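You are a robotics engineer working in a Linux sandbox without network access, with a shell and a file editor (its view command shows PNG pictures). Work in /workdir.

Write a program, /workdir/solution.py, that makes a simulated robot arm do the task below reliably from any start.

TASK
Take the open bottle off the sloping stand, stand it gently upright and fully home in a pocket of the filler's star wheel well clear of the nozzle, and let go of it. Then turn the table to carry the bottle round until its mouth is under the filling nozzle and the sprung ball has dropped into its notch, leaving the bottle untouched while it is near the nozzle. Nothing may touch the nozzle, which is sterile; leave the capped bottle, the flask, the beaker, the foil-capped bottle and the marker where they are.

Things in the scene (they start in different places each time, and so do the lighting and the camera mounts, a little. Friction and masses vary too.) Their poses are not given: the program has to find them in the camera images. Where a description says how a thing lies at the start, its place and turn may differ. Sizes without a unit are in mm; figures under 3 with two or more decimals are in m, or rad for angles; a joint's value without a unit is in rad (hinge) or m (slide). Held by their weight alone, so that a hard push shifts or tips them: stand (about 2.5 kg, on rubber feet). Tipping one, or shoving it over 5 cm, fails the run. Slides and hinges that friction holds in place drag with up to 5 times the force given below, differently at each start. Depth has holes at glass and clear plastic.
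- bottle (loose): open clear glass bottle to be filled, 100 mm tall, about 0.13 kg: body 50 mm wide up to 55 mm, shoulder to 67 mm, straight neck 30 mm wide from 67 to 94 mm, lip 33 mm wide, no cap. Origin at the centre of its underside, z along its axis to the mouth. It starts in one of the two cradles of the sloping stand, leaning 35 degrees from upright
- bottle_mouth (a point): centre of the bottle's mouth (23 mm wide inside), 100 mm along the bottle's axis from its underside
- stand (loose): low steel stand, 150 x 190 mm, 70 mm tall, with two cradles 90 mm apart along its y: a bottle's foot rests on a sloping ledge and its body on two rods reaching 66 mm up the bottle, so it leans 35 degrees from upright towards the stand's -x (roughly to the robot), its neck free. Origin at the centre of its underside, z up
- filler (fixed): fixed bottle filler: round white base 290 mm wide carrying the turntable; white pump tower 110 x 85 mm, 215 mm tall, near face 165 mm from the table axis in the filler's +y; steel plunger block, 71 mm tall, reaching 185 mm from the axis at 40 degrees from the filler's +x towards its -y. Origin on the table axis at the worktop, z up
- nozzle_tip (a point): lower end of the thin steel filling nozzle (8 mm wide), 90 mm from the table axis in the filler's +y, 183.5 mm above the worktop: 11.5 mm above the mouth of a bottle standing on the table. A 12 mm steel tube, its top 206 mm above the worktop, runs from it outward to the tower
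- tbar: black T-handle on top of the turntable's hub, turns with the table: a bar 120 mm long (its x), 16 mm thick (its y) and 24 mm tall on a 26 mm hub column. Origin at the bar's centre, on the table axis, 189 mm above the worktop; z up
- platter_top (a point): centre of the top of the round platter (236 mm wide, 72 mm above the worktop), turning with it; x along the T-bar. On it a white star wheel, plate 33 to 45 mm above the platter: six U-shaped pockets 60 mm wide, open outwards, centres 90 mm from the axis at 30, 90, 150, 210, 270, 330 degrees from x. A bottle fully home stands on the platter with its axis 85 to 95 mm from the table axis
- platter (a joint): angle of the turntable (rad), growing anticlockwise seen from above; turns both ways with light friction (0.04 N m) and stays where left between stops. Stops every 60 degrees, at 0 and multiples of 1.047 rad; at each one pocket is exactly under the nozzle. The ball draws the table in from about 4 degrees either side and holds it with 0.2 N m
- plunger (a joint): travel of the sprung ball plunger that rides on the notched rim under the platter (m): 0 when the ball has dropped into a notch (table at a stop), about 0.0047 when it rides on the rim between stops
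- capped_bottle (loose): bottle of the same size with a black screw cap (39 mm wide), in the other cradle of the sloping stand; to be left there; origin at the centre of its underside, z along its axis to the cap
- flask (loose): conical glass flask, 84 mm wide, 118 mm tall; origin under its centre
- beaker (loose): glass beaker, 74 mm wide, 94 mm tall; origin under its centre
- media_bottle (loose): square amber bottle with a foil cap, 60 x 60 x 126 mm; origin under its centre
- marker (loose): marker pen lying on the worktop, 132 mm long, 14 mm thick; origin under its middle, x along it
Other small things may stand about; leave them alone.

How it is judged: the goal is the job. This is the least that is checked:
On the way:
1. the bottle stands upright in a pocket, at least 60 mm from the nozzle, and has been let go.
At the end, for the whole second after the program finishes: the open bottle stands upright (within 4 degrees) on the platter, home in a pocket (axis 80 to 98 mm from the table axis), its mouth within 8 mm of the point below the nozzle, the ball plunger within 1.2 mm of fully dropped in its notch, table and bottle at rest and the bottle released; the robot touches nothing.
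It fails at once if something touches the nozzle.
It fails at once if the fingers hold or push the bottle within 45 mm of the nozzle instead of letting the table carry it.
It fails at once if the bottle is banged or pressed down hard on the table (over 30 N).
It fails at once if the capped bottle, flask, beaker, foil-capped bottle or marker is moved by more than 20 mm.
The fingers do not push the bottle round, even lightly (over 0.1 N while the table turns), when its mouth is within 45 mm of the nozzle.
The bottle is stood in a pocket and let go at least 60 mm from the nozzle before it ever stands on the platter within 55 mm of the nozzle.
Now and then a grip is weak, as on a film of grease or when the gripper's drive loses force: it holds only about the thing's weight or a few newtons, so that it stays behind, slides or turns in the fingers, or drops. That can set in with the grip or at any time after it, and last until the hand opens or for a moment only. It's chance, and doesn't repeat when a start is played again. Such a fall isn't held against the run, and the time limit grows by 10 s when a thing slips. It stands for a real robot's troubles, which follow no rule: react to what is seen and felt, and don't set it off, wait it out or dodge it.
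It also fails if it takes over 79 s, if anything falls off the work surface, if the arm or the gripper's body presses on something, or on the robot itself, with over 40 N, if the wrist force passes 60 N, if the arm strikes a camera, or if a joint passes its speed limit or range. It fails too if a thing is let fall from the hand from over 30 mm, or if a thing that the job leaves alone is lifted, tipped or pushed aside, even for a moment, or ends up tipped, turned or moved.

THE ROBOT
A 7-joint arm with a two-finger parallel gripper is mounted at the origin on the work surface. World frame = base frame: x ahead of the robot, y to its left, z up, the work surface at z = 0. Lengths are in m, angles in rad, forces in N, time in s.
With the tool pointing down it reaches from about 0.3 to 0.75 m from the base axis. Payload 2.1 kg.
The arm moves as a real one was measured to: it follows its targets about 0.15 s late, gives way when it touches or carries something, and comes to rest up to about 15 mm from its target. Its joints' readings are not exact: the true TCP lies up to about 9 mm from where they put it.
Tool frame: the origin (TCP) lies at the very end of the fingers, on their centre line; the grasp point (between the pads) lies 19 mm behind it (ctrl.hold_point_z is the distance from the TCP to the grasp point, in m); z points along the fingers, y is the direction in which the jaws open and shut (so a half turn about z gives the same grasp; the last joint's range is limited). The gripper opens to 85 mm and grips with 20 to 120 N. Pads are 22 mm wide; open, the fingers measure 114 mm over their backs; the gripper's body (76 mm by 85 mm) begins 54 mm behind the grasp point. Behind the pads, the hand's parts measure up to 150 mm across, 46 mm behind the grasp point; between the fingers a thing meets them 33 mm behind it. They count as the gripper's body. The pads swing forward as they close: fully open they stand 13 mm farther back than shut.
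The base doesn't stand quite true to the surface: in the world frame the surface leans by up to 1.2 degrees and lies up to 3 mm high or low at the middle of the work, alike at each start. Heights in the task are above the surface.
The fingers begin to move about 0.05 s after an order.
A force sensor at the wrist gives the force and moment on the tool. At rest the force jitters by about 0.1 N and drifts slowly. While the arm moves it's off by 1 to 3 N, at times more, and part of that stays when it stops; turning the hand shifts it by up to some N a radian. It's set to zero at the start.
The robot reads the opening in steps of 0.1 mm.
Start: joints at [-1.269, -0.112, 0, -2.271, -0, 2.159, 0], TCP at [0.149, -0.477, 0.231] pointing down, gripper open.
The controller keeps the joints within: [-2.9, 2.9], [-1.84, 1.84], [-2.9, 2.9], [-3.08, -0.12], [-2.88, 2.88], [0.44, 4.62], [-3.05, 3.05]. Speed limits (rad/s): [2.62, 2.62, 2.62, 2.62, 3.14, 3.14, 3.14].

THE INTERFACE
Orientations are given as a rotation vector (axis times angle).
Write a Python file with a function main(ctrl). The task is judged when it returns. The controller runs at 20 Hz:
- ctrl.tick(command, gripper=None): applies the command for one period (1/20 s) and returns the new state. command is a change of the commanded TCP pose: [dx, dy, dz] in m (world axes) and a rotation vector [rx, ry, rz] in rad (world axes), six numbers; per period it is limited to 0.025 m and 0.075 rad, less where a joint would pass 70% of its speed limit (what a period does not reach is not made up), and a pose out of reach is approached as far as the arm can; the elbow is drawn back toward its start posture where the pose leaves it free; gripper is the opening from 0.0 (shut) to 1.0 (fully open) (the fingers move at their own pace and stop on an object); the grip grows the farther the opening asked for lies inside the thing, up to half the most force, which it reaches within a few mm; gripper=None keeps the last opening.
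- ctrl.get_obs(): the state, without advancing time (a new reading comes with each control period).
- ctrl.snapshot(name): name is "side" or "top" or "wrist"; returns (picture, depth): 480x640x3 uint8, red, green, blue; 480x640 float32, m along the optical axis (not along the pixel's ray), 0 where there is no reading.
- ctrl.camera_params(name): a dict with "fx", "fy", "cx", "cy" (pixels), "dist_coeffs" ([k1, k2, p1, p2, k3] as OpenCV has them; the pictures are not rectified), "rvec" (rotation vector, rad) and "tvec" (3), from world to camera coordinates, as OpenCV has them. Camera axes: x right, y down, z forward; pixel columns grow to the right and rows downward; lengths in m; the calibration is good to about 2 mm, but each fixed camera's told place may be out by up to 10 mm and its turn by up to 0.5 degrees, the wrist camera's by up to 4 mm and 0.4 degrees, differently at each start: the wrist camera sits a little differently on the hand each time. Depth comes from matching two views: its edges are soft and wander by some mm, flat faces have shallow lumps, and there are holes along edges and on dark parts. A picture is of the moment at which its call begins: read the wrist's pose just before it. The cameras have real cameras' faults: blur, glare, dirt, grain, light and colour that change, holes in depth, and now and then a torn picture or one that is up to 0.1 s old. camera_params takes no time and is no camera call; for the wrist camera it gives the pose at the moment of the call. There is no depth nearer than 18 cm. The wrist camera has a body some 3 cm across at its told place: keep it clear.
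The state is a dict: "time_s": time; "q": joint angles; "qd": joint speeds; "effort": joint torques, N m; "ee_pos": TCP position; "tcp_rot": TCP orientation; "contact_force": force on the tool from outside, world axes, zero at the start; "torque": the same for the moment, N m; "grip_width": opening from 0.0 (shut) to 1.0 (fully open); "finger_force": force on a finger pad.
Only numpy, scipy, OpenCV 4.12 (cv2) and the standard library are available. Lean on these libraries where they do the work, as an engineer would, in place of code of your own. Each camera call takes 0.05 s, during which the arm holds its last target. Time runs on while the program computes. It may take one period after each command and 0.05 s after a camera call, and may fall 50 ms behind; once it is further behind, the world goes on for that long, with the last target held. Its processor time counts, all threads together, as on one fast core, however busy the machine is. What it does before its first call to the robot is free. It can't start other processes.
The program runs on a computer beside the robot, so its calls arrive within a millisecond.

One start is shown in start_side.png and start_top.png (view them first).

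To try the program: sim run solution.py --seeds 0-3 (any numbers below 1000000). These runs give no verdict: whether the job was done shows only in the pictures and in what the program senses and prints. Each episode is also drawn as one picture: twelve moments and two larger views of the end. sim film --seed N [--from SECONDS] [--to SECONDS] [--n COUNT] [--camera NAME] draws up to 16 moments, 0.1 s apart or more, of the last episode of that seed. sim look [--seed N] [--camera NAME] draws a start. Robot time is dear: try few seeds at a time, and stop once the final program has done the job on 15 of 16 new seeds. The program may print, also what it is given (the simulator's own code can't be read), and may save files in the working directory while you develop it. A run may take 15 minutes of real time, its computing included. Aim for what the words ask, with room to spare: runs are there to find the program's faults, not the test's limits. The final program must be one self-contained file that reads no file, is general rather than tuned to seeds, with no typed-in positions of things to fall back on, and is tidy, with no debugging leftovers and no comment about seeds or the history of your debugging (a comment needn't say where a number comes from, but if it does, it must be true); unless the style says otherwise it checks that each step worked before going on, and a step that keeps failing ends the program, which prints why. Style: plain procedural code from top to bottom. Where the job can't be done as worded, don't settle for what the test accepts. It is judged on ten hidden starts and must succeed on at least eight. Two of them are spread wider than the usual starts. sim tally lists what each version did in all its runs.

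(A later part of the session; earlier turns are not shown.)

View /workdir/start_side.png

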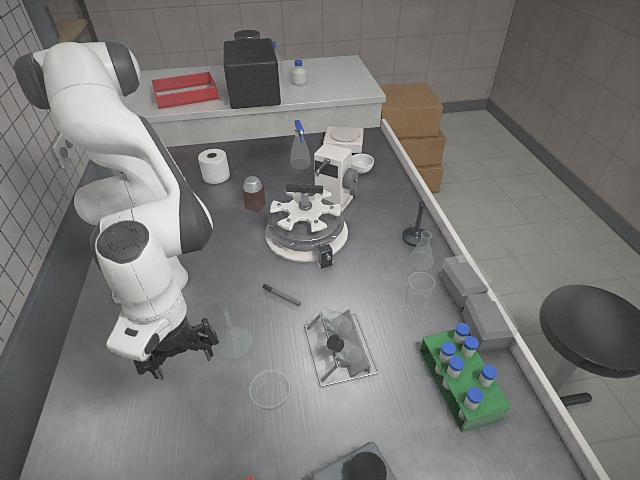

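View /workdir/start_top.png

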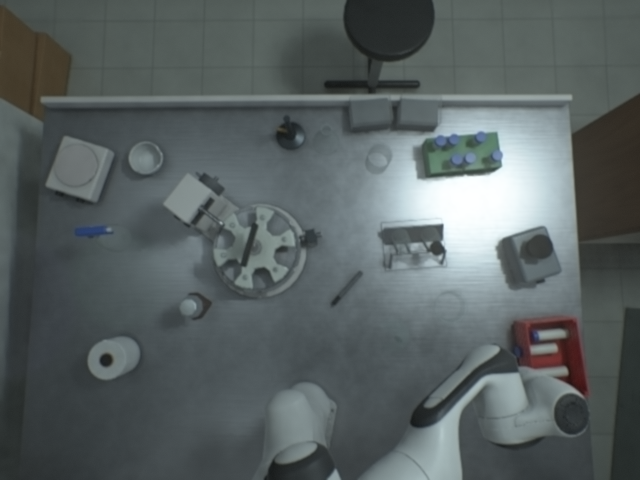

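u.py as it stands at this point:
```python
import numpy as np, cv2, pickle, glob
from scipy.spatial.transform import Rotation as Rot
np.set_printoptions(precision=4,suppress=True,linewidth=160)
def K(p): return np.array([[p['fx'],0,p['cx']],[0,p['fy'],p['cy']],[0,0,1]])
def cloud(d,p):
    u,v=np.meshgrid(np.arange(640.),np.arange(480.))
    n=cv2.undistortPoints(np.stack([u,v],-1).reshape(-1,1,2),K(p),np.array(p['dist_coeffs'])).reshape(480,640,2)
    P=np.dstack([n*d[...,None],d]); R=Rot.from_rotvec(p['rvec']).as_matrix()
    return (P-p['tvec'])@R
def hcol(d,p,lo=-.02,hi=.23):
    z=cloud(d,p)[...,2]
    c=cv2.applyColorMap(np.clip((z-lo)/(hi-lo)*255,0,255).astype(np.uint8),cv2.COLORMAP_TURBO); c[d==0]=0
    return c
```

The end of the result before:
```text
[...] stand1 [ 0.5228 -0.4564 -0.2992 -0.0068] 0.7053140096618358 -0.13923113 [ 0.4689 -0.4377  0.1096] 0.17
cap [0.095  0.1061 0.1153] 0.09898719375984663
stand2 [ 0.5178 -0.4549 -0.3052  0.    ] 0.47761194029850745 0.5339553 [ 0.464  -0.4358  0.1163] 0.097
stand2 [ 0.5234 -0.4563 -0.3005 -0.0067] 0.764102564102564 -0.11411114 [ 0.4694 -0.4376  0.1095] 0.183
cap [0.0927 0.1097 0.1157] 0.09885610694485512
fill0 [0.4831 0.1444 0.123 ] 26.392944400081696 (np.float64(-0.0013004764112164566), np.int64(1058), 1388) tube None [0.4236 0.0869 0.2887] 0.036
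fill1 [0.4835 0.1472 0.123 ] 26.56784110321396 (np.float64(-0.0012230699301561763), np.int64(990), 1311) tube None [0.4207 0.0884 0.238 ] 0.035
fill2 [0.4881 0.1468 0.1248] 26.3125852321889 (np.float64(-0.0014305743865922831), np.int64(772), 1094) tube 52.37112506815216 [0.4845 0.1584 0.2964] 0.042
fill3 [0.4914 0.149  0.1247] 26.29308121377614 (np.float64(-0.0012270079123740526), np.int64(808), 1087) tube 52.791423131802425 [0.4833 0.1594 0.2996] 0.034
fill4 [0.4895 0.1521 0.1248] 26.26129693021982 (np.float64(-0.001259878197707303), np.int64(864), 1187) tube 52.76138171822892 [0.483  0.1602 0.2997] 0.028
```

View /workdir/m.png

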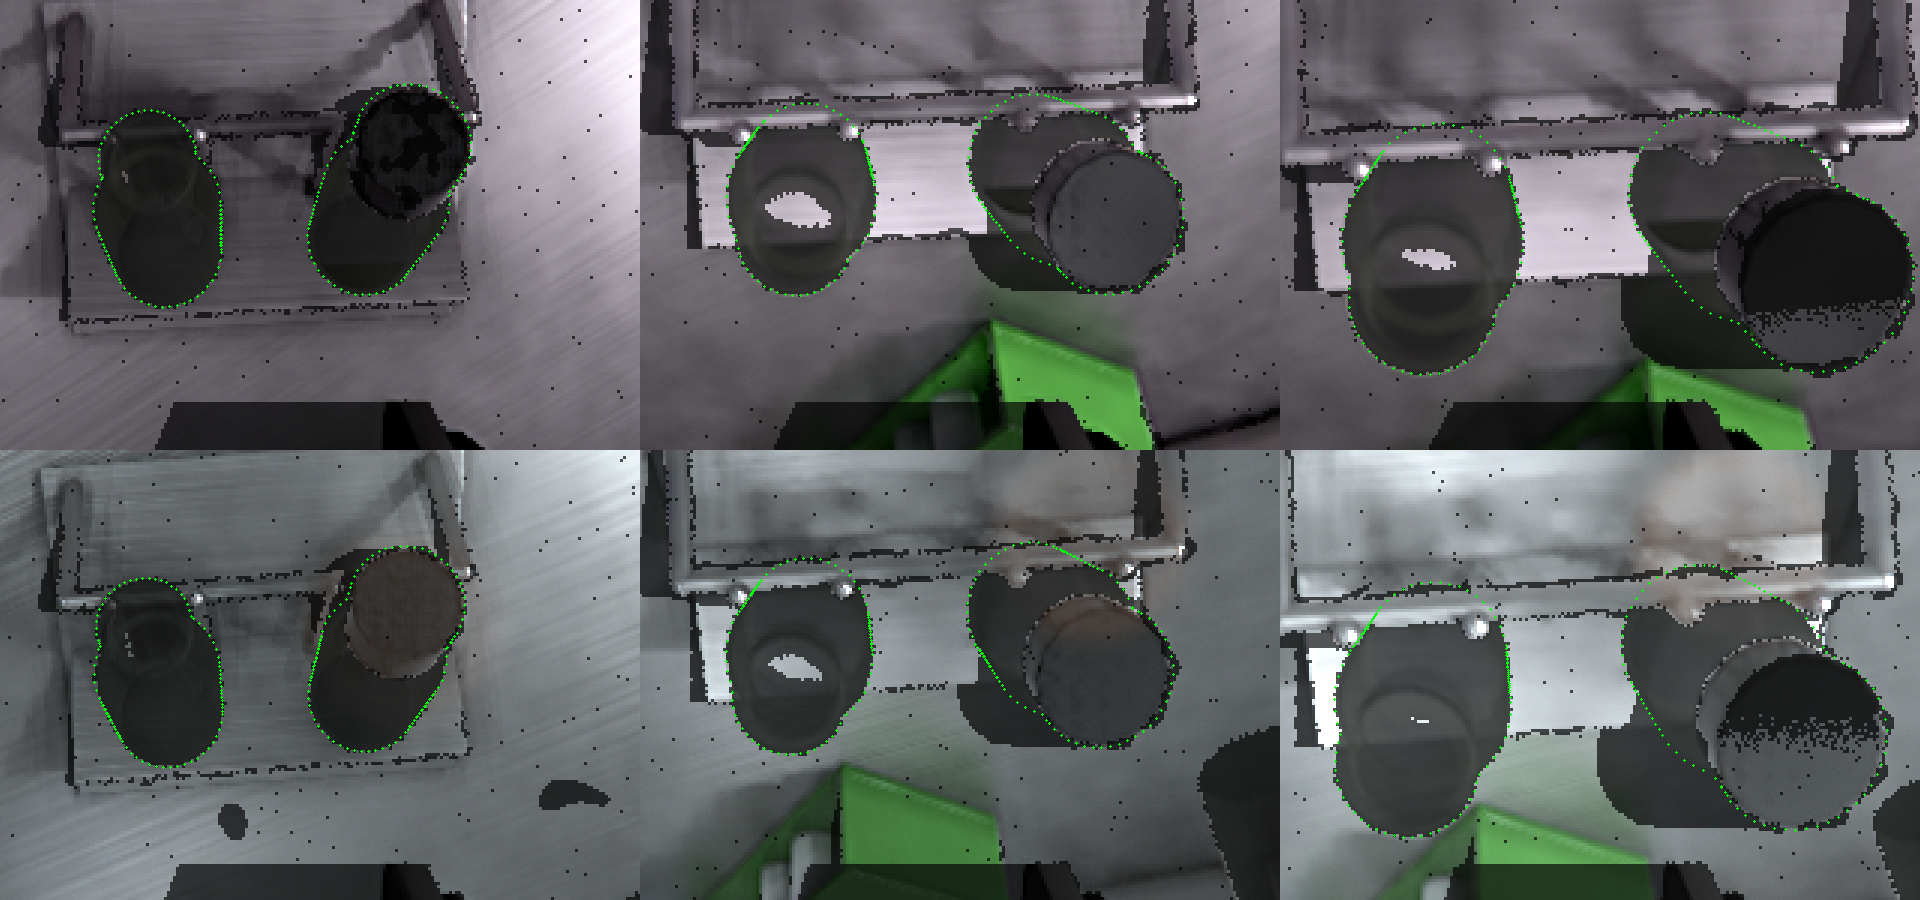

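```bash
cd /workdir; cat > t6.py <<'E'
from u import *
T=[]
S=[pickle.load(open(f,'rb'))['wrist'][:2] for f in sorted(glob.glob('data/s_*'))]+[pickle.load(open(f,'rb'))[0][2][2:4] for f in sorted(glob.glob('data/p1_*'))]
for im,d in S:
    I=im.copy();I[d==0,2]=160
    T.append(cv2.resize(I[265:340,140:440],None,fx=5,fy=5,interpolation=0)[...,::-1])
    h=cv2.medianBlur((d==0).astype(np.uint8),3)
    for a,b,c in((165,185,230),(330,355,420)):
        r=265+np.argmax(h[265:,a:b].mean(1)>.5); print(r,[b+np.argmin(h[r+k,b:c])-1 for k in range(0,20,2)],end=' | ')
    print()
cv2.imwrite('m.png',np.vstack(T))
E
python3 t6.py | sed 's/np.int64//g'
```

View /workdir/m.png

```text
287 [(192), (194), (194), (194), (195), (195), (196), (195), (195), (196)] | 286 [(369), (370), (371), (372), (373), (380), (384), (386), (387), (388)] | 
288 [(198), (200), (201), (201), (201), (201), (202), (202), (202), (202)] | 287 [(368), (378), (379), (380), (381), (382), (390), (393), (395), (397)] | 
284 [(196), (197), (198), (198), (198), (199), (199), (199), (199), (199)] | 284 [(375), (377), (379), (379), (380), (387), (390), (392), (394), (395)] | 
287 [(199), (201), (201), (201), (201), (202), (202), (202), (202), (203)] | 288 [(375), (376), (378), (379), (379), (387), (388), (391), (393), (394)] |
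```

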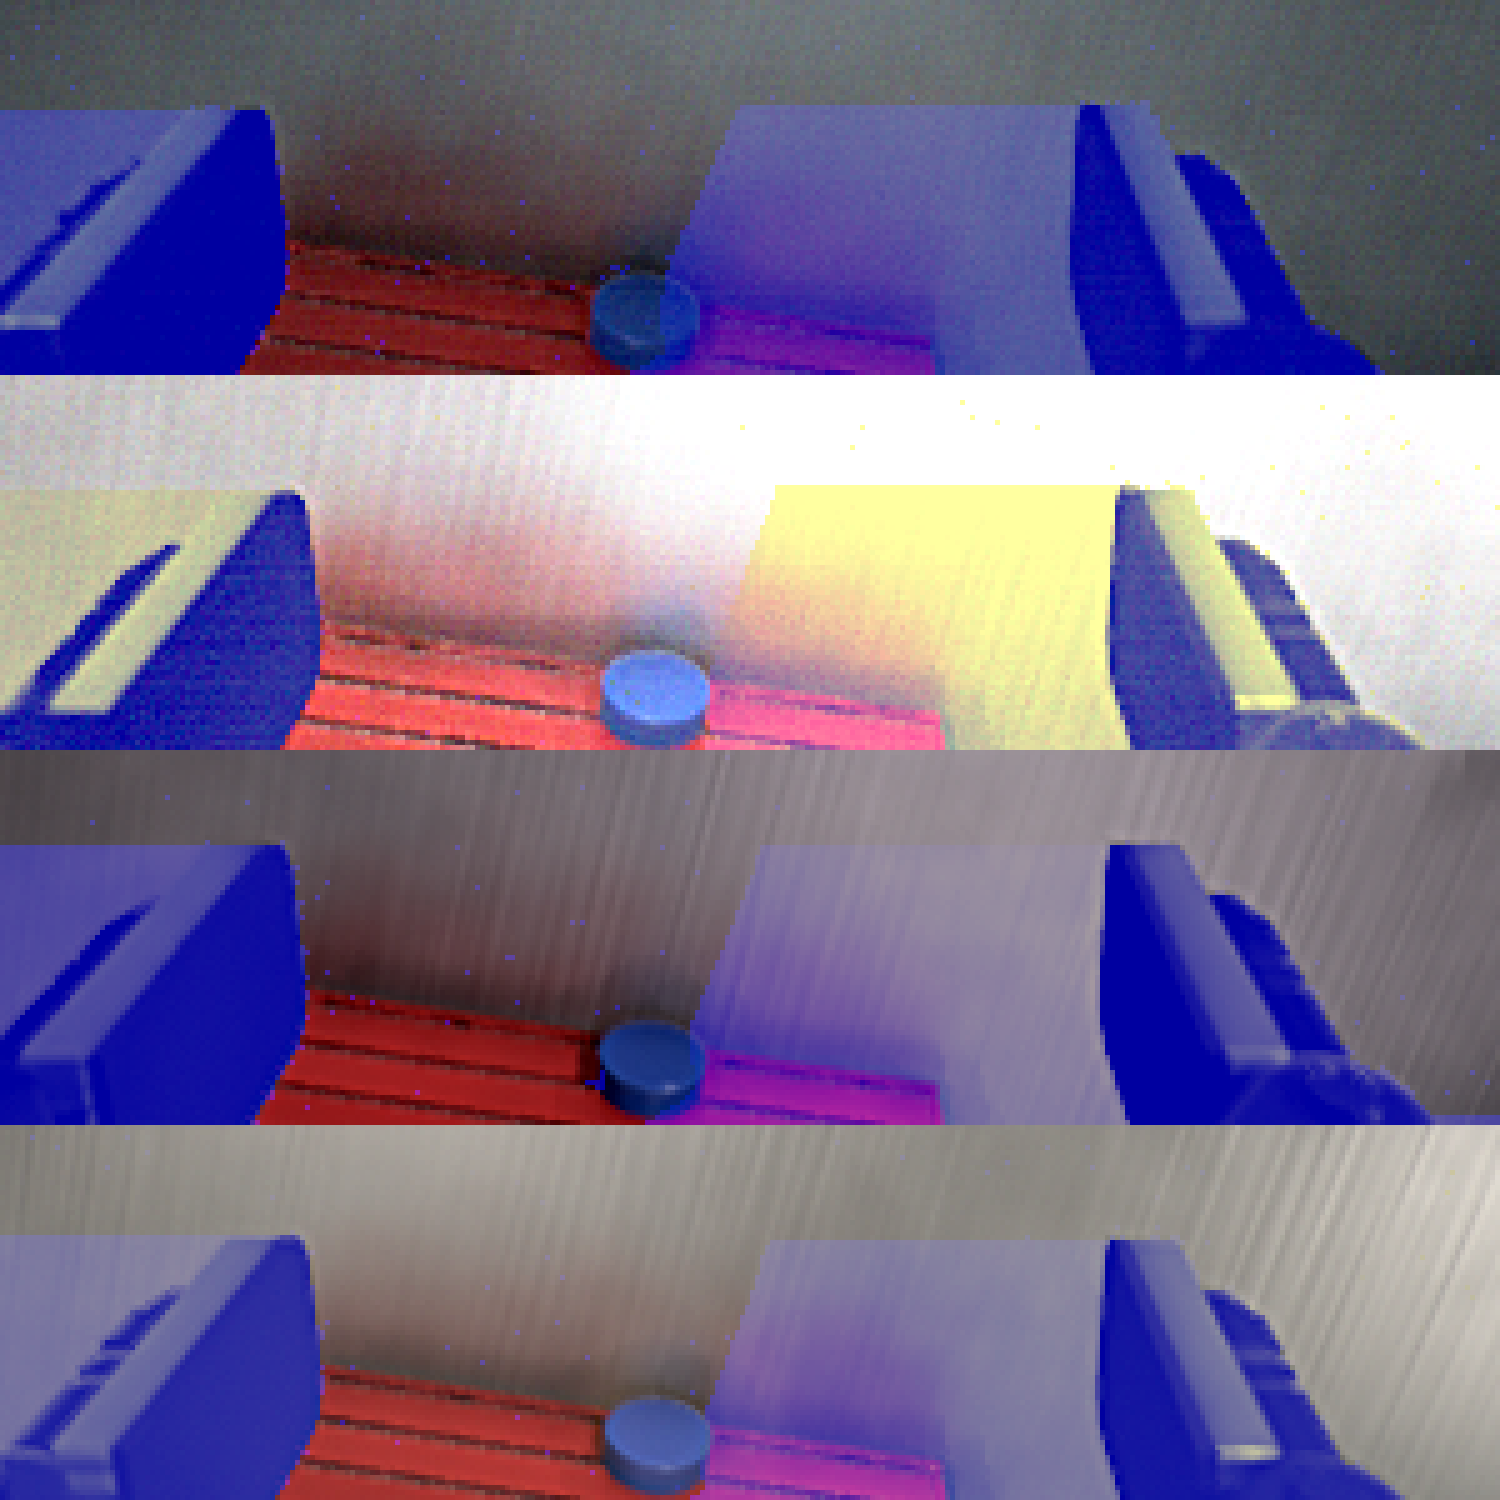

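```bash
cd /workdir; cat > solution.py <<'E'
"""Move the open bottle from the sloping stand into the star wheel and turn it under the nozzle.

Glass leaves a hole in the depth image, so bottles are found by fitting their outline to the holes.
Every picture is expressed in its own view frame, in which the worktop it shows is the plane z = 0.
"""
import cv2
import numpy as np
from scipy.ndimage import map_coordinates
from scipy.optimize import least_squares
from scipy.spatial.transform import Rotation as Rot

UP = np.array([0.0, 0.0, 1.0])
PERIOD = 0.05

# Stand and bottles. Rings are (height along the bottle, radius).
LEAN = np.radians(35)
CRADLE_PITCH = 0.090
CRADLE_FOOT_HEIGHT = 0.023
BODY_RINGS = [(0.0, 0.025), (0.055, 0.025), (0.067, 0.015)]
NECK_RINGS = [(0.067, 0.015), (0.093, 0.015), (0.094, 0.0165), (0.100, 0.0165)]
CAP_RINGS = [(0.086, 0.0195), (0.104, 0.0195)]

# Filler.
PLATTER_HEIGHT = 0.072
WHEEL_HEIGHT = 0.117
WHEEL_RADIUS = 0.115
POCKET_CIRCLE = 0.090
POCKET_RADIUS = 0.030
TBAR_TOP = 0.201
STOP = np.pi / 3

# Hand.
MAX_OPENING = 0.085
FINGERTIP_PIXEL = np.array([288.3, 283.8])  # middle of the open fingertips if the camera sits as told
FINGERTIP_DEPTH = 0.141
FOOT_TO_TCP = 0.073
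TBAR_GRIP_HEIGHT = 0.185
LOOK_HEIGHT = 0.29
LAG_TICKS = 4

robot = {}


class StepFailed(Exception):
    """A step of the job could not be done."""


# ---------------------------------------------------------------- geometry

def unit(vector):
    return vector / np.linalg.norm(vector)


def wrap(angle, period=2 * np.pi):
    return (angle + period / 2) % period - period / 2


def heading(angle):
    return np.array([np.cos(angle), np.sin(angle), 0.0])


def bearing(vector):
    return np.arctan2(vector[..., 1], vector[..., 0])


def turn_between(start, end):
    return Rot.align_vectors(end, start)[0]


def tool_rotation(yaw, lean=0.0):
    """Hand pointing down with its x axis at yaw, leaning back by lean."""
    return Rot.from_euler("ZYX", [yaw, -lean, np.pi])


def cradle_axis(yaw):
    return np.cos(LEAN) * UP - np.sin(LEAN) * heading(yaw)


# ---------------------------------------------------------------- motion

def start_robot(ctrl):
    state = ctrl.get_obs()
    pose = (state["ee_pos"].copy(), Rot.from_rotvec(state["tcp_rot"]))
    robot.update(ctrl=ctrl, state=state, sent=pose, goals=[pose] * LAG_TICKS, trim=np.zeros(6),
                 rays={}, camera_shift=np.zeros(3), up=UP)


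def hand_pose():
    return robot["state"]["ee_pos"], Rot.from_rotvec(robot["state"]["tcp_rot"])


def pose_error(goal, pose):
    return np.r_[goal[0] - pose[0], (goal[1] * pose[1].inv()).as_rotvec()]


def step(position, rotation, gain=0.0, opening=None):
    """Command one period. The trim integrates the tracking error that friction and sag leave."""
    error = pose_error(robot["goals"][0], hand_pose())
    limit = np.repeat([0.04, 0.2], 3)
    trim = robot["trim"] = np.clip(robot["trim"] + gain * error, -limit, limit)
    target = (position + trim[:3], Rot.from_rotvec(trim[3:]) * rotation)
    gripper = None if opening is None else opening / MAX_OPENING
    robot["state"] = robot["ctrl"].tick(pose_error(target, robot["sent"]), gripper)
    robot["sent"] = target
    robot["goals"] = robot["goals"][1:] + [(position, rotation)]


def hold(seconds, gain=0.0, opening=None):
    for _ in range(round(seconds / PERIOD)):
        step(*robot["goals"][-1], gain, opening)


def eased(duration):
    """Progress from 0 to 1, one value a period, starting and stopping softly."""
    ticks = max(5, int(np.ceil(duration / PERIOD)))
    return 0.5 - 0.5 * np.cos(np.pi * np.arange(1, ticks + 1) / ticks)


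def turn_to(rotation):
    """Rotation vector from the present goal, the way round that the last joint can follow."""
    start = robot["goals"][-1][1]
    turn = (rotation * start.inv()).as_rotvec()
    if abs(robot["state"]["q"][6] - turn[2]) > 3.3 and abs(turn[2]) > np.pi / 2:
        turn -= 2 * np.pi * unit(turn)
    return turn


def move(position, rotation, speed=0.2, spin=0.7, gain=0.0, opening=None):
    start, start_rotation = robot["goals"][-1]
    turn = turn_to(rotation)
    for s in eased(max(np.linalg.norm(position - start) / speed, np.linalg.norm(turn) / spin)):
        step(start + s * (position - start), Rot.from_rotvec(s * turn) * start_rotation, gain, opening)


def settle(tolerance=0.001, angle_tolerance=0.012, timeout=1.5):
    """Trim until the hand rests at its goal."""
    hold(LAG_TICKS * PERIOD)
    for _ in range(round(timeout / PERIOD)):
        hold(PERIOD, np.repeat([0.15, 0.25], 3))
        error = pose_error(robot["goals"][-1], hand_pose())
        if (np.linalg.norm(error[:3]) < tolerance and np.linalg.norm(error[3:]) < angle_tolerance
                and abs(robot["state"]["qd"]).max() < 0.025):
            break
    hold(0.1)


def steady_force():
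    readings = []
    for _ in range(3):
        hold(PERIOD)
        readings.append(robot["state"]["contact_force"])
    return np.mean(readings, axis=0)


def guarded_move(position, speed, force_limit):
    """Move in a straight line, stopping if something resists. Returns whether something did."""
    start, rotation = robot["goals"][-1]
    direction = unit(position - start)
    baseline = steady_force()
    for s in eased(np.linalg.norm(position - start) / speed):
        step(start + s * (position - start), rotation, 0.08)
        if (baseline - robot["state"]["contact_force"]) @ direction > force_limit:
            step(hand_pose()[0], rotation)
            return True
    return False


def grip_width():
    return robot["state"]["grip_width"] * MAX_OPENING


def set_jaws(opening):
    """Order an opening and wait for the fingers to stop."""
    hold(0.2, opening=opening)
    for _ in range(25):
        before = grip_width()
        hold(0.1)
        if abs(grip_width() - before) < 0.0003:
            break


# ---------------------------------------------------------------- cameras

def pixel_rays(params):
    matrix = np.array([[params["fx"], 0, params["cx"]], [0, params["fy"], params["cy"]], [0, 0, 1]])
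    pixels = np.stack(np.meshgrid(np.arange(640.0), np.arange(480.0)), -1).reshape(-1, 1, 2)
    rays = cv2.undistortPoints(pixels, matrix, np.asarray(params["dist_coeffs"], float))
    return np.dstack([rays.reshape(480, 640, 2), np.ones((480, 640))]).astype(np.float32)


def fit_worktop(points):
    """Tilt and origin of the worktop among base-frame points."""
    x, y, z = points.T
    points = points[(abs(z) < 0.035) & (x > 0.1) & (x < 0.85) & (abs(y) < 0.65)]
    if len(points) < 200:
        raise StepFailed("the worktop is not in view")
    basis = np.c_[points[:, :2], np.ones(len(points))]
    keep = abs(points[:, 2] - np.median(points[:, 2])) < 0.015
    for band in (0.012, 0.008, 0.005, 0.004, 0.003, 0.003):
        plane = np.linalg.lstsq(basis[keep], points[keep, 2], rcond=None)[0]
        keep = abs(points[:, 2] - basis @ plane) < band
    return turn_between(UP, unit(np.r_[-plane[:2], 1.0])), plane[2] * UP


def look(name):
    """Take a depth picture and express it in its view frame."""
    ctrl = robot["ctrl"]
    robot["state"] = ctrl.get_obs()
    params = ctrl.camera_params(name)
    depth = ctrl.snapshot(name)[1]
    if name not in robot["rays"]:
        robot["rays"][name] = pixel_rays(params)
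    rays = robot["rays"][name]
    to_camera = Rot.from_rotvec(params["rvec"]).as_matrix()
    eye = (robot["camera_shift"] * (name == "wrist") - params["tvec"]) @ to_camera
    sparse = (rays[::5, ::5] * depth[::5, ::5, None])[depth[::5, ::5] > 0]
    tilt, origin = fit_worktop(sparse @ to_camera + eye)
    to_camera = to_camera @ tilt.as_matrix()
    eye = tilt.inv().apply(eye - origin)
    rays = rays @ to_camera.astype(np.float32)
    points = rays * depth[..., None] + eye.astype(np.float32)
    position, rotation = hand_pose()
    return dict(params=params, to_camera=to_camera, eye=eye, tilt=tilt, origin=origin, rays=rays,
                points=points, hole=depth == 0, height=np.where(depth > 0, points[..., 2], -1.0),
                tcp=tilt.inv().apply(position - origin), tool=tilt.inv() * rotation)


def to_base(view, point):
    return view["tilt"].apply(point) + view["origin"]


def from_base(view, point):
    return view["tilt"].inv().apply(point - view["origin"])


def hand_goal(view, position, rotation):
    """Goal that brings the hand to a pose given in a wrist view.

    The joint readings misstate the hand's tilt, and with it the tilt of the view, so the way
    from the present place is laid out against the worktop as the fixed cameras see it.
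    """
    way = turn_between(UP, robot["up"]).apply(position - view["tcp"])
    return to_base(view, view["tcp"]) + way, view["tilt"] * rotation


def project(view, points):
    params = view["params"]
    local = (points - view["eye"]) @ view["to_camera"].T
    flat = local[..., :2] / local[..., 2:]
    r2 = (flat ** 2).sum(-1, keepdims=True)
    k1, k2 = params["dist_coeffs"][:2]
    return flat * (1 + k1 * r2 + k2 * r2 ** 2) * [params["fx"], params["fy"]] + [params["cx"], params["cy"]]


def sample(image, view, points):
    pixels = np.rint(project(view, points)).astype(int)
    return image[pixels[..., 1].clip(0, 479), pixels[..., 0].clip(0, 639)]


def calibrate_wrist_camera(views):
    """Find how far the camera sits from its told place, from where the open fingertips show."""
    fingers = cv2.medianBlur(np.all([view["hole"] for view in views], axis=0).astype(np.uint8), 3)
    corners = []
    for column in (180, 345):
        row = 310 - np.argmin(fingers[310::-1, column - 10:column + 5].mean(1) > 0.5) + 1
        corners.append((column + np.argmin(fingers[row + 4, column:]) - 1, row))
    offset = FINGERTIP_PIXEL - np.mean(corners, axis=0)
    params = views[0]["params"]
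    shift = offset / [params["fx"], params["fy"]] * FINGERTIP_DEPTH
    print("cal", corners, shift)
    if np.linalg.norm(shift) < 0.007:
        robot["camera_shift"] = np.r_[shift, 0.0]


# ---------------------------------------------------------------- finding the bottle

def surface_points(rings):
    angles = np.linspace(0, 2 * np.pi, 40, endpoint=False)
    levels = np.union1d([level for level, _ in rings], np.arange(rings[0][0], rings[-1][0], 0.008))
    radii = np.interp(levels, *zip(*rings))
    return np.concatenate([np.c_[r * np.cos(angles), r * np.sin(angles), np.full(len(angles), level)]
                           for level, r in zip(levels, radii)])


OPEN_BOTTLE = [surface_points(BODY_RINGS), surface_points(NECK_RINGS)]
CAPPED_BOTTLE = [surface_points(BODY_RINGS), surface_points(CAP_RINGS)]


def posed(points, foot, axis):
    x = unit(np.cross([0.0, 1.0, 0.0], axis))
    return foot + points @ np.array([x, np.cross(axis, x), axis])


def outline(view, parts, foot, axis):
    """The points of a bottle that lie on its outline in this view."""
    pixels = [project(view, posed(part, foot, axis)) for part in parts]
    hulls = [cv2.convexHull(p.astype(np.float32)) for p in pixels]
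    inside = [max(cv2.pointPolygonTest(hull, tuple(p), True) for hull in hulls) for p in np.concatenate(pixels)]
    return np.concatenate(parts)[np.array(inside) < 0.15]


def edge_distance(mask):
    """Signed distance in pixels to the edge of a mask, positive outside."""
    mask = cv2.medianBlur(mask.astype(np.uint8), 3)
    outside = cv2.distanceTransform(1 - mask, cv2.DIST_L2, 5)
    inside = cv2.distanceTransform(mask, cv2.DIST_L2, 5)
    return np.where(mask, 0.5 - inside, outside - 0.5)


def fit_outlines(view, mask, bottles, start, spread, last_row=479):
    """Fit the parameters of bottles(x) -> [(parts, foot, axis)] to the edges of a mask.

    spread is how far each parameter is expected to lie from start.
    Returns the parameters and the share of the outline that lies on an edge.
    """
    field = edge_distance(mask)
    x = start
    for scale in (6.0, 2.0, 0.8):
        rims = []
        for parts, foot, axis in bottles(x):
            rim = outline(view, parts, foot, axis)
            rims.append(rim[project(view, posed(rim, foot, axis))[:, 1] < last_row])

        def misses(x):
            points = np.concatenate([posed(rim, foot, axis) for rim, (_, foot, axis) in zip(rims, bottles(x))])
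            return map_coordinates(field, project(view, points).T[::-1], order=1, mode="nearest")

        def residuals(x):
            miss = misses(x) / scale
            return np.r_[np.sign(miss) * np.sqrt(np.log1p(miss ** 2)), (x - start) / spread]

        x = least_squares(residuals, x, x_scale=spread, ftol=1e-3, max_nfev=15).x
    miss = misses(x)
    return x, (abs(miss) < 1.5).sum() / max(len(miss), 1)


def search_stand(views):
    """Search the fixed cameras' views for two leaning glass bottles, one of them capped.

    Returns the open bottle's foot, the stand's yaw and the side (+1 or -1) of the capped bottle.
    """
    holes = [cv2.blur(view["hole"].astype(np.float32), (7, 7)) for view in views]
    caps = [(abs(view["height"] - 0.105) < 0.02).astype(np.float32) for view in views]
    middle = 0.035
    level = CRADLE_FOOT_HEIGHT + middle * np.cos(LEAN)
    grid = np.stack(np.meshgrid(np.arange(0.2, 0.85, 0.005), np.arange(-0.65, 0.65, 0.005), level), -1).reshape(-1, 3)
    grid = grid[sum(sample(hole, view, grid) for hole, view in zip(holes, views)) > 1.3]
    if len(grid) == 0:
        return None
    candidates = []
    for yaw in np.radians(np.arange(-85, 86, 5)):
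        axis = cradle_axis(yaw)
        for side in (-1, 1):
            across = side * CRADLE_PITCH * heading(yaw + np.pi / 2)
            glass = [k * axis for k in (-0.025, 0, 0.025, 0.045)] + [k * axis + across for k in (-0.025, 0, 0.02)]
            clear = [k * across for k in (-0.55, 0.5, 1.55)] + [k * across - 0.06 * axis for k in (0, 1)]
            mouths = grid + 0.067 * axis
            score = sum(sample(hole, view, grid[:, None] + glass).mean(1)
                        - sample(hole, view, grid[:, None] + clear).mean(1)
                        + 0.3 * (sample(cap, view, mouths + across) - sample(cap, view, mouths))
                        for hole, cap, view in zip(holes, caps, views))
            candidates.append((score.max(), grid[score.argmax()] - middle * axis, yaw, side))
    score, foot, yaw, side = max(candidates, key=lambda candidate: candidate[0])
    print("stand", score, foot, yaw, side)
    return (to_base(views[0], foot), yaw, side) if score > 1.3 else None


def fit_stand(view, foot, yaw, side):
    """Refine the open bottle's foot and the stand's yaw from both bottles' outlines."""
    def bottles(x):
        foot = np.r_[x[:2], CRADLE_FOOT_HEIGHT]
        across = side * CRADLE_PITCH * heading(x[2] + np.pi / 2)
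        return [(OPEN_BOTTLE, foot, cradle_axis(x[2])), (CAPPED_BOTTLE, foot + across, cradle_axis(x[2]))]

    mask = view["hole"] | (view["height"] > 0.085)
    x, match = fit_outlines(view, mask, bottles, np.r_[foot[:2], yaw], np.array([0.02, 0.02, 0.1]))
    print("fit_stand", x, match)
    return np.r_[x[:2], CRADLE_FOOT_HEIGHT], x[2], match


def fit_held_bottle(view):
    """The held bottle's foot in the tool frame and its swing about the jaws' axis."""
    lip = FOOT_TO_TCP - 0.097

    def in_tool(x):
        down = np.array([np.sin(x[3]), 0.0, np.cos(x[3])])
        return np.array([x[0], x[1], x[2]]) + 0.097 * down, -down

    def bottles(x):
        foot, axis = in_tool(x)
        return [(OPEN_BOTTLE, view["tcp"] + view["tool"].apply(foot), view["tool"].apply(axis))]

    x, match = fit_outlines(view, view["hole"], bottles, np.array([0, 0, lip, 0]),
                            np.array([0.002, 0.003, 0.003, 0.05]), last_row=280)
    print("held", x, in_tool(x)[0], match)
    return in_tool(x)[0], x[3], match


def fit_standing_bottle(view, foot):
    def bottles(x):
        return [(OPEN_BOTTLE, np.r_[x, PLATTER_HEIGHT], UP)]

    x, match = fit_outlines(view, view["hole"], bottles, foot[:2], np.array([0.01, 0.01]), last_row=280)
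    return np.r_[x, PLATTER_HEIGHT], match


# ---------------------------------------------------------------- finding the filler

def wheel_distance(xy, centre, pocket_angle):
    """Signed distance from the star wheel's outline."""
    offset = xy - centre
    radius = np.hypot(*offset.T)
    angle = wrap(bearing(offset) - pocket_angle, STOP)
    along, across = radius * np.cos(angle), radius * np.sin(angle)
    into_pocket = POCKET_RADIUS - np.hypot(np.minimum(along - POCKET_CIRCLE, 0), across)
    return np.maximum(radius - WHEEL_RADIUS, into_pocket)


def fit_wheel(view, guess):
    """The table axis at the worktop and the direction of one pocket, or None."""
    height = view["height"]
    near = np.hypot(view["points"][..., 0] - guess[0], view["points"][..., 1] - guess[1]) < 0.14
    levels = height[near & (abs(height - WHEEL_HEIGHT) < 0.008)]
    if len(levels) < 300:
        return None
    level = np.median(levels)
    top = cv2.medianBlur((near & (abs(height - level) < 0.005)).astype(np.uint8), 3)
    below = ((height > -0.02) & (height < level - 0.02)).astype(np.uint8)
    edge = cv2.morphologyEx(top, cv2.MORPH_GRADIENT, np.ones((2, 2)), anchor=(0, 0))
    rows, columns = np.nonzero((edge & cv2.dilate(below, np.ones((9, 25))))[:-1, :-1])
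    if len(rows) < 100:
        return None
    rays = view["rays"][rows, columns] + view["rays"][rows + 1, columns + 1]
    xy = (view["eye"] + rays * ((level - view["eye"][2]) / rays[:, 2:]))[:, :2]
    angle = min(np.linspace(0, STOP, 20, endpoint=False),
                key=lambda a: np.minimum(abs(wheel_distance(xy, guess[:2], a)), 0.01).sum())
    x = np.r_[guess[:2], angle, 0.0]
    for scale in (0.005, 0.001):
        fit = least_squares(lambda x: wheel_distance(xy, x[:2], x[2]) - x[3], x, loss="cauchy",
                            f_scale=scale, x_scale=[1, 1, 10, 1], ftol=1e-4)
        x = fit.x
    match = (abs(fit.fun) < 0.003).mean()
    print("wheel", x, match, len(xy), level)
    return (np.r_[x[:2], 0.0], x[2]) if match > 0.4 else None


def tbar_direction(view, centre, pocket_angle):
    """Which of the three lines between the pockets the T-bar lies along."""
    evidence = (view["height"] > TBAR_TOP - 0.04) + 0.5 * view["hole"]
    along = np.linspace(-0.055, 0.055, 45)[:, None]
    return max(pocket_angle + STOP * np.array([0.5, 1.5, 2.5]),
               key=lambda a: sample(evidence, view, centre + TBAR_TOP * UP + along * heading(a)).mean())


def search_filler(view):
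    """Search the top view for the round table and its tower: (axis, pocket, nozzle direction)."""
    points, height = view["points"], view["height"]
    cell, corner = 0.005, np.array([0.1, -0.7])
    raised = points[(height > 0.06) & (height < 0.13)]
    grid = np.histogram2d(raised[:, 0], raised[:, 1], [160, 280], [[0.1, 0.9], [-0.7, 0.7]])[0] > 0
    radius = np.hypot(*np.mgrid[-30:31, -30:31]) * cell
    disc, ring = (radius > 0.04) & (radius < 0.118), (radius > 0.13) & (radius < 0.15)
    score = cv2.filter2D(grid.astype(np.float32), -1, disc / disc.sum() - ring / ring.sum())
    wheel = fit_wheel(view, corner + cell * (np.array(np.unravel_index(score.argmax(), score.shape)) + 0.5))
    if wheel is None:
        return None
    tower = points[(height > 0.2) & (height < 0.23)] - wheel[0]
    tower = tower[abs(np.hypot(tower[:, 0], tower[:, 1]) - 0.21) < 0.06]
    if len(tower) < 100:
        return None
    return to_base(view, wheel[0]), wheel[1], bearing(np.median(tower, axis=0))


def fit_nozzle(view, centre, guess):
    """Direction of the nozzle from the table axis, from the top of its tube, or None."""
    tube = view["points"][abs(view["height"] - 0.204) < 0.006] - centre
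    off_guess = wrap(bearing(tube) - guess)
    keep = (abs(np.hypot(tube[:, 0], tube[:, 1]) - 0.12) < 0.027) & (abs(off_guess) < 0.25)
    return guess + off_guess[keep].mean() if keep.sum() > 100 else None


# ---------------------------------------------------------------- the steps of the job

def survey():
    for _ in range(4):
        views = [look("top"), look("side")]
        stand, filler = search_stand(views), search_filler(views[0])
        if stand and filler:
            robot["up"] = unit(sum(view["tilt"].apply(UP) for view in views))
            return stand, filler
    raise StepFailed("the stand or the filler was not found")


def look_at_wheel(centre):
    for _ in range(4):
        view = look("wrist")
        wheel = fit_wheel(view, from_base(view, centre))
        if wheel:
            return view, *wheel
    raise StepFailed("the star wheel is not seen")


def look_at_stand(foot, yaw, side):
    for _ in range(4):
        view = look("wrist")
        seen_foot, seen_yaw, match = fit_stand(view, from_base(view, foot), yaw, side)
        if match > 0.5:
            return view, seen_foot, seen_yaw
    raise StepFailed("the open bottle is not seen in its cradle")


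def pick_bottle(foot, yaw, side):
    first = look("wrist")
    move(foot + 0.1 * cradle_axis(yaw) + 0.13 * UP, tool_rotation(yaw), opening=MAX_OPENING)
    hold(0.4)
    calibrate_wrist_camera([first, look("wrist")])
    view, foot, yaw = look_at_stand(foot, yaw, side)
    move(*hand_goal(view, foot + 0.135 * cradle_axis(yaw), tool_rotation(yaw, LEAN)), spin=0.45, opening=0.06)
    settle(0.002)
    view, foot, yaw = look_at_stand(to_base(view, foot), yaw, side)
    position, rotation = hand_goal(view, foot + FOOT_TO_TCP * cradle_axis(yaw), tool_rotation(yaw, LEAN))
    step(robot["goals"][-1][0], rotation)
    if guarded_move(position, 0.05, 8):
        raise StepFailed("blocked")
    settle()
    look("wrist")
    set_jaws(0.0)
    look("wrist")
    print("grip", grip_width(), robot["state"]["finger_force"])
    move(position + 0.1 * UP, rotation, speed=0.1)
    hold(0.2)
    fit_held_bottle(look("wrist"))
    look("side")
    return yaw


def choose_pocket(centre, pocket_angle, nozzle):
    def cost(angle):
        turn = abs(wrap(nozzle - angle))
        reach = np.linalg.norm((centre + POCKET_CIRCLE * heading(angle))[:2])
        twist = abs(wrap(angle - bearing(centre)))
        return turn + 20 * max(0, np.radians(95) - turn) + 50 * max(0, reach - 0.66) + 20 * max(0, twist - 2.5)

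    return wrap(min(pocket_angle + STOP * np.arange(6), key=cost))


def place_bottle(centre, pocket):
    rotation = tool_rotation(pocket)
    move(centre + 0.11 * heading(pocket) + (0.175 + FOOT_TO_TCP) * UP, rotation, spin=0.6)
    hold(0.4)
    for foot_height in (WHEEL_HEIGHT + 0.012, WHEEL_HEIGHT - 0.015, PLATTER_HEIGHT + 0.008):
        view, seen_centre, angle = look_at_wheel(centre)
        foot, swing, match = fit_held_bottle(view)
        centre, pocket = to_base(view, seen_centre), pocket + wrap(angle - pocket, STOP)
        target = seen_centre + POCKET_CIRCLE * heading(pocket)
        print("foot off", view["tcp"] + view["tool"].apply(foot) - target)
        rotation = tool_rotation(pocket)
        position, rotation = hand_goal(view, target + foot_height * UP - rotation.apply(foot), rotation)
        move(position, rotation, speed=0.05, gain=0.08)
        settle()
    baseline = steady_force()
    gain = np.array([0.08, 0.08, 0, 0.08, 0.08, 0.08])
    for depth in np.arange(0, 0.025, 0.0006):
        step(position - depth * UP, rotation, gain)
        if robot["state"]["contact_force"][2] - baseline[2] > 3:
            break
    print("touch", depth, hand_pose()[0] - position)
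    hold(0.2)
    look("wrist")
    set_jaws(0.06)
    move(position + (LOOK_HEIGHT - PLATTER_HEIGHT - FOOT_TO_TCP - 0.008) * UP, rotation, speed=0.12)
    hold(0.4, opening=MAX_OPENING)
    view, seen_centre, angle = look_at_wheel(centre)
    pocket += wrap(angle - pocket, STOP)
    foot, match = fit_standing_bottle(view, seen_centre + POCKET_CIRCLE * heading(pocket))
    print("placed", (foot - seen_centre) @ heading(pocket), (foot - seen_centre) @ heading(pocket + np.pi / 2), match)
    return to_base(view, seen_centre), pocket


def turn_table(centre, pocket, nozzle):
    move(centre + 0.3 * UP, tool_rotation(nozzle + np.pi), spin=0.9)
    hold(0.4)
    view, seen_centre, angle = look_at_wheel(centre)
    nozzle = fit_nozzle(view, seen_centre, nozzle)
    for _ in range(3):
        pocket += wrap(angle - pocket, STOP)
        turn = wrap(nozzle - pocket)
        print("remaining", np.degrees(turn))
        if abs(turn) < np.radians(0.8):
            return
        bar = tbar_direction(view, seen_centre, angle)
        base = bearing(centre)
        yaw = base + wrap(bar + turn / 2 - base, np.pi) - turn / 2
        move(*hand_goal(view, seen_centre + 0.23 * UP, tool_rotation(yaw)), spin=0.9, opening=0.05)
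        settle(0.002)
        view, seen_centre, angle = look_at_wheel(to_base(view, seen_centre))
        position, rotation = hand_goal(view, seen_centre + TBAR_GRIP_HEIGHT * UP, tool_rotation(yaw))
        guarded_move(position, 0.05, 8)
        settle()
        set_jaws(0.0)
        print("bar", grip_width())
        axis = view["tilt"].apply(UP)
        for s in eased(abs(turn) / 0.5):
            step(position, Rot.from_rotvec(s * turn * axis) * rotation)
        hold(0.2)
        hold(0.8, gain=np.array([0, 0, 0, 0, 0, 0.2]))
        look("wrist")
        set_jaws(0.05)
        pocket += turn
        move(position + (0.3 - TBAR_GRIP_HEIGHT) * UP, robot["goals"][-1][1], speed=0.12)
        hold(0.4)
        view, seen_centre, angle = look_at_wheel(to_base(view, seen_centre))


def main(ctrl):
    start_robot(ctrl)
    try:
        stand, (centre, pocket, nozzle) = survey()
        pick_bottle(*stand)
        centre, pocket = place_bottle(centre, choose_pocket(centre, pocket, nozzle))
        turn_table(centre, pocket, nozzle)
    except StepFailed as failure:
        print("Stopped:", failure)
E
cat > wrap.txt <<'E'

_main = main
def main(ctrl):
    import pickle, time, builtins, traceback
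    np.set_printoptions(precision=4, suppress=True, linewidth=170)
    SN, LOG = [], []
    class P:
        def tick(s, c, g=None):
            o = ctrl.tick(c, g); gl = robot["goals"][-1]; LOG.append((gl[0], gl[1].as_rotvec(), o, robot["trim"].copy(), g)); return o
        def get_obs(s): return ctrl.get_obs()
        def camera_params(s, n): return ctrl.camera_params(n)
        def snapshot(s, n):
            o = ctrl.get_obs(); p = ctrl.camera_params(n); im, d = ctrl.snapshot(n)
            SN.append((o["time_s"], n, im, d, p, o, robot["camera_shift"].copy())); return im, d
    globals()["print"] = lambda *a: builtins.print("%5.1f" % robot["state"]["time_s"], *[round(float(x), 4) if isinstance(x, (float, np.floating)) else x for x in a])
    try: _main(P())
    except Exception: builtins.print(traceback.format_exc())
    finally:
        name = "data/r_%d.pkl" % int(time.time() * 100 % 1e8); builtins.print(name)
        pickle.dump((SN, LOG), open(name, "wb"))
E
cat > dev.sh <<'E'
cat solution.py wrap.txt > dev.py; sim run dev.py --seeds $1
E
bash dev.sh 2
```

```text
seed 2: ran (30.87 s, 0.12 s of it while the program computed)
  peaks (forces smoothed over 0.04 s; joint_speed as a share of its limit): {'wrist_N': 33.09, 'joint_speed': 0.71}
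  printed:
      0.1 stand 2.4187 [ 0.5389 -0.4519  0.023 ] -0.3491 1
      0.1 wheel [ 0.4834  0.157   0.4152 -0.0067] 0.5689 508 0.1166
      2.4 cal [(np.int64(201), np.int64(287)), (np.int64(377), np.int64(288))] [-0.0004 -0.0018]
      2.4 fit_stand [ 0.5201 -0.4611 -0.2922] 0.8824
      5.7 fit_stand [ 0.5207 -0.4555 -0.3027] 0.6169
      9.4 grip 0.0281 59.4677
     10.7 held [-0.0002 -0.0009 -0.0232  0.0224] [ 0.002  -0.0009  0.0738] 0.9767
     17.0 wheel [ 0.4736  0.1439  0.4392 -0.0012] 0.9206 1221 0.116
     17.0 held [ 0.     -0.0009 -0.023   0.0227] [ 0.0022 -0.0009  0.074 ] 0.9744
     17.0 foot off [-0.0192 -0.0317  0.1976]
     19.9 wheel [ 0.4733  0.1442  0.4423 -0.0012] 0.9011 961 0.116
     19.9 held [ 0.0002 -0.0009 -0.0226  0.0201] [ 0.0022 -0.0009  0.0743] 1.0
     19.9 foot off [ 0.0028 -0.0888  0.1342]
     22.3 wheel [ 0.4729  0.1448  0.4493 -0.0009] 0.901 889 0.116
     22.3 held [ 0.0005 -0.0009 -0.0235  0.0142] [ 0.0018 -0.0009  0.0735] 0.9444
     22.3 foot off [ 0.0018 -0.0904  0.1165]
     25.1 touch 0.0036 [ 0.0014 -0.0919  0.0331]
     27.4 wheel [ 0.4724  0.1423  0.535  -0.001 ] 0.904 1167 0.1161
     27.4 placed 0.0935 -0.0051 0.4203
     29.5 wheel [ 0.4797  0.1401  0.5573 -0.0011] 0.9288 1208 0.116
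    Traceback (most recent call last):
      File "/workdir/dev.py", line 639, in main
        try: _main(P())
             ~~~~~^^^^^
      File "/workdir/dev.py", line 621, in main
        turn_table(centre, pocket, nozzle)
        ~~~~~~~~~~^^^^^^^^^^^^^^^^^^^^^^^^
      File "/workdir/dev.py", line 587, in turn_table
        turn = wrap(nozzle - pocket)
                    ~~~~~~~^~~~~~~~
    TypeError: unsupported operand type(s) for -: 'NoneType' and 'float'
    
    data/r_21988823.pkl
seed 2 drawn, picture: /workdir/pics/film_5_2.png
1 run
```

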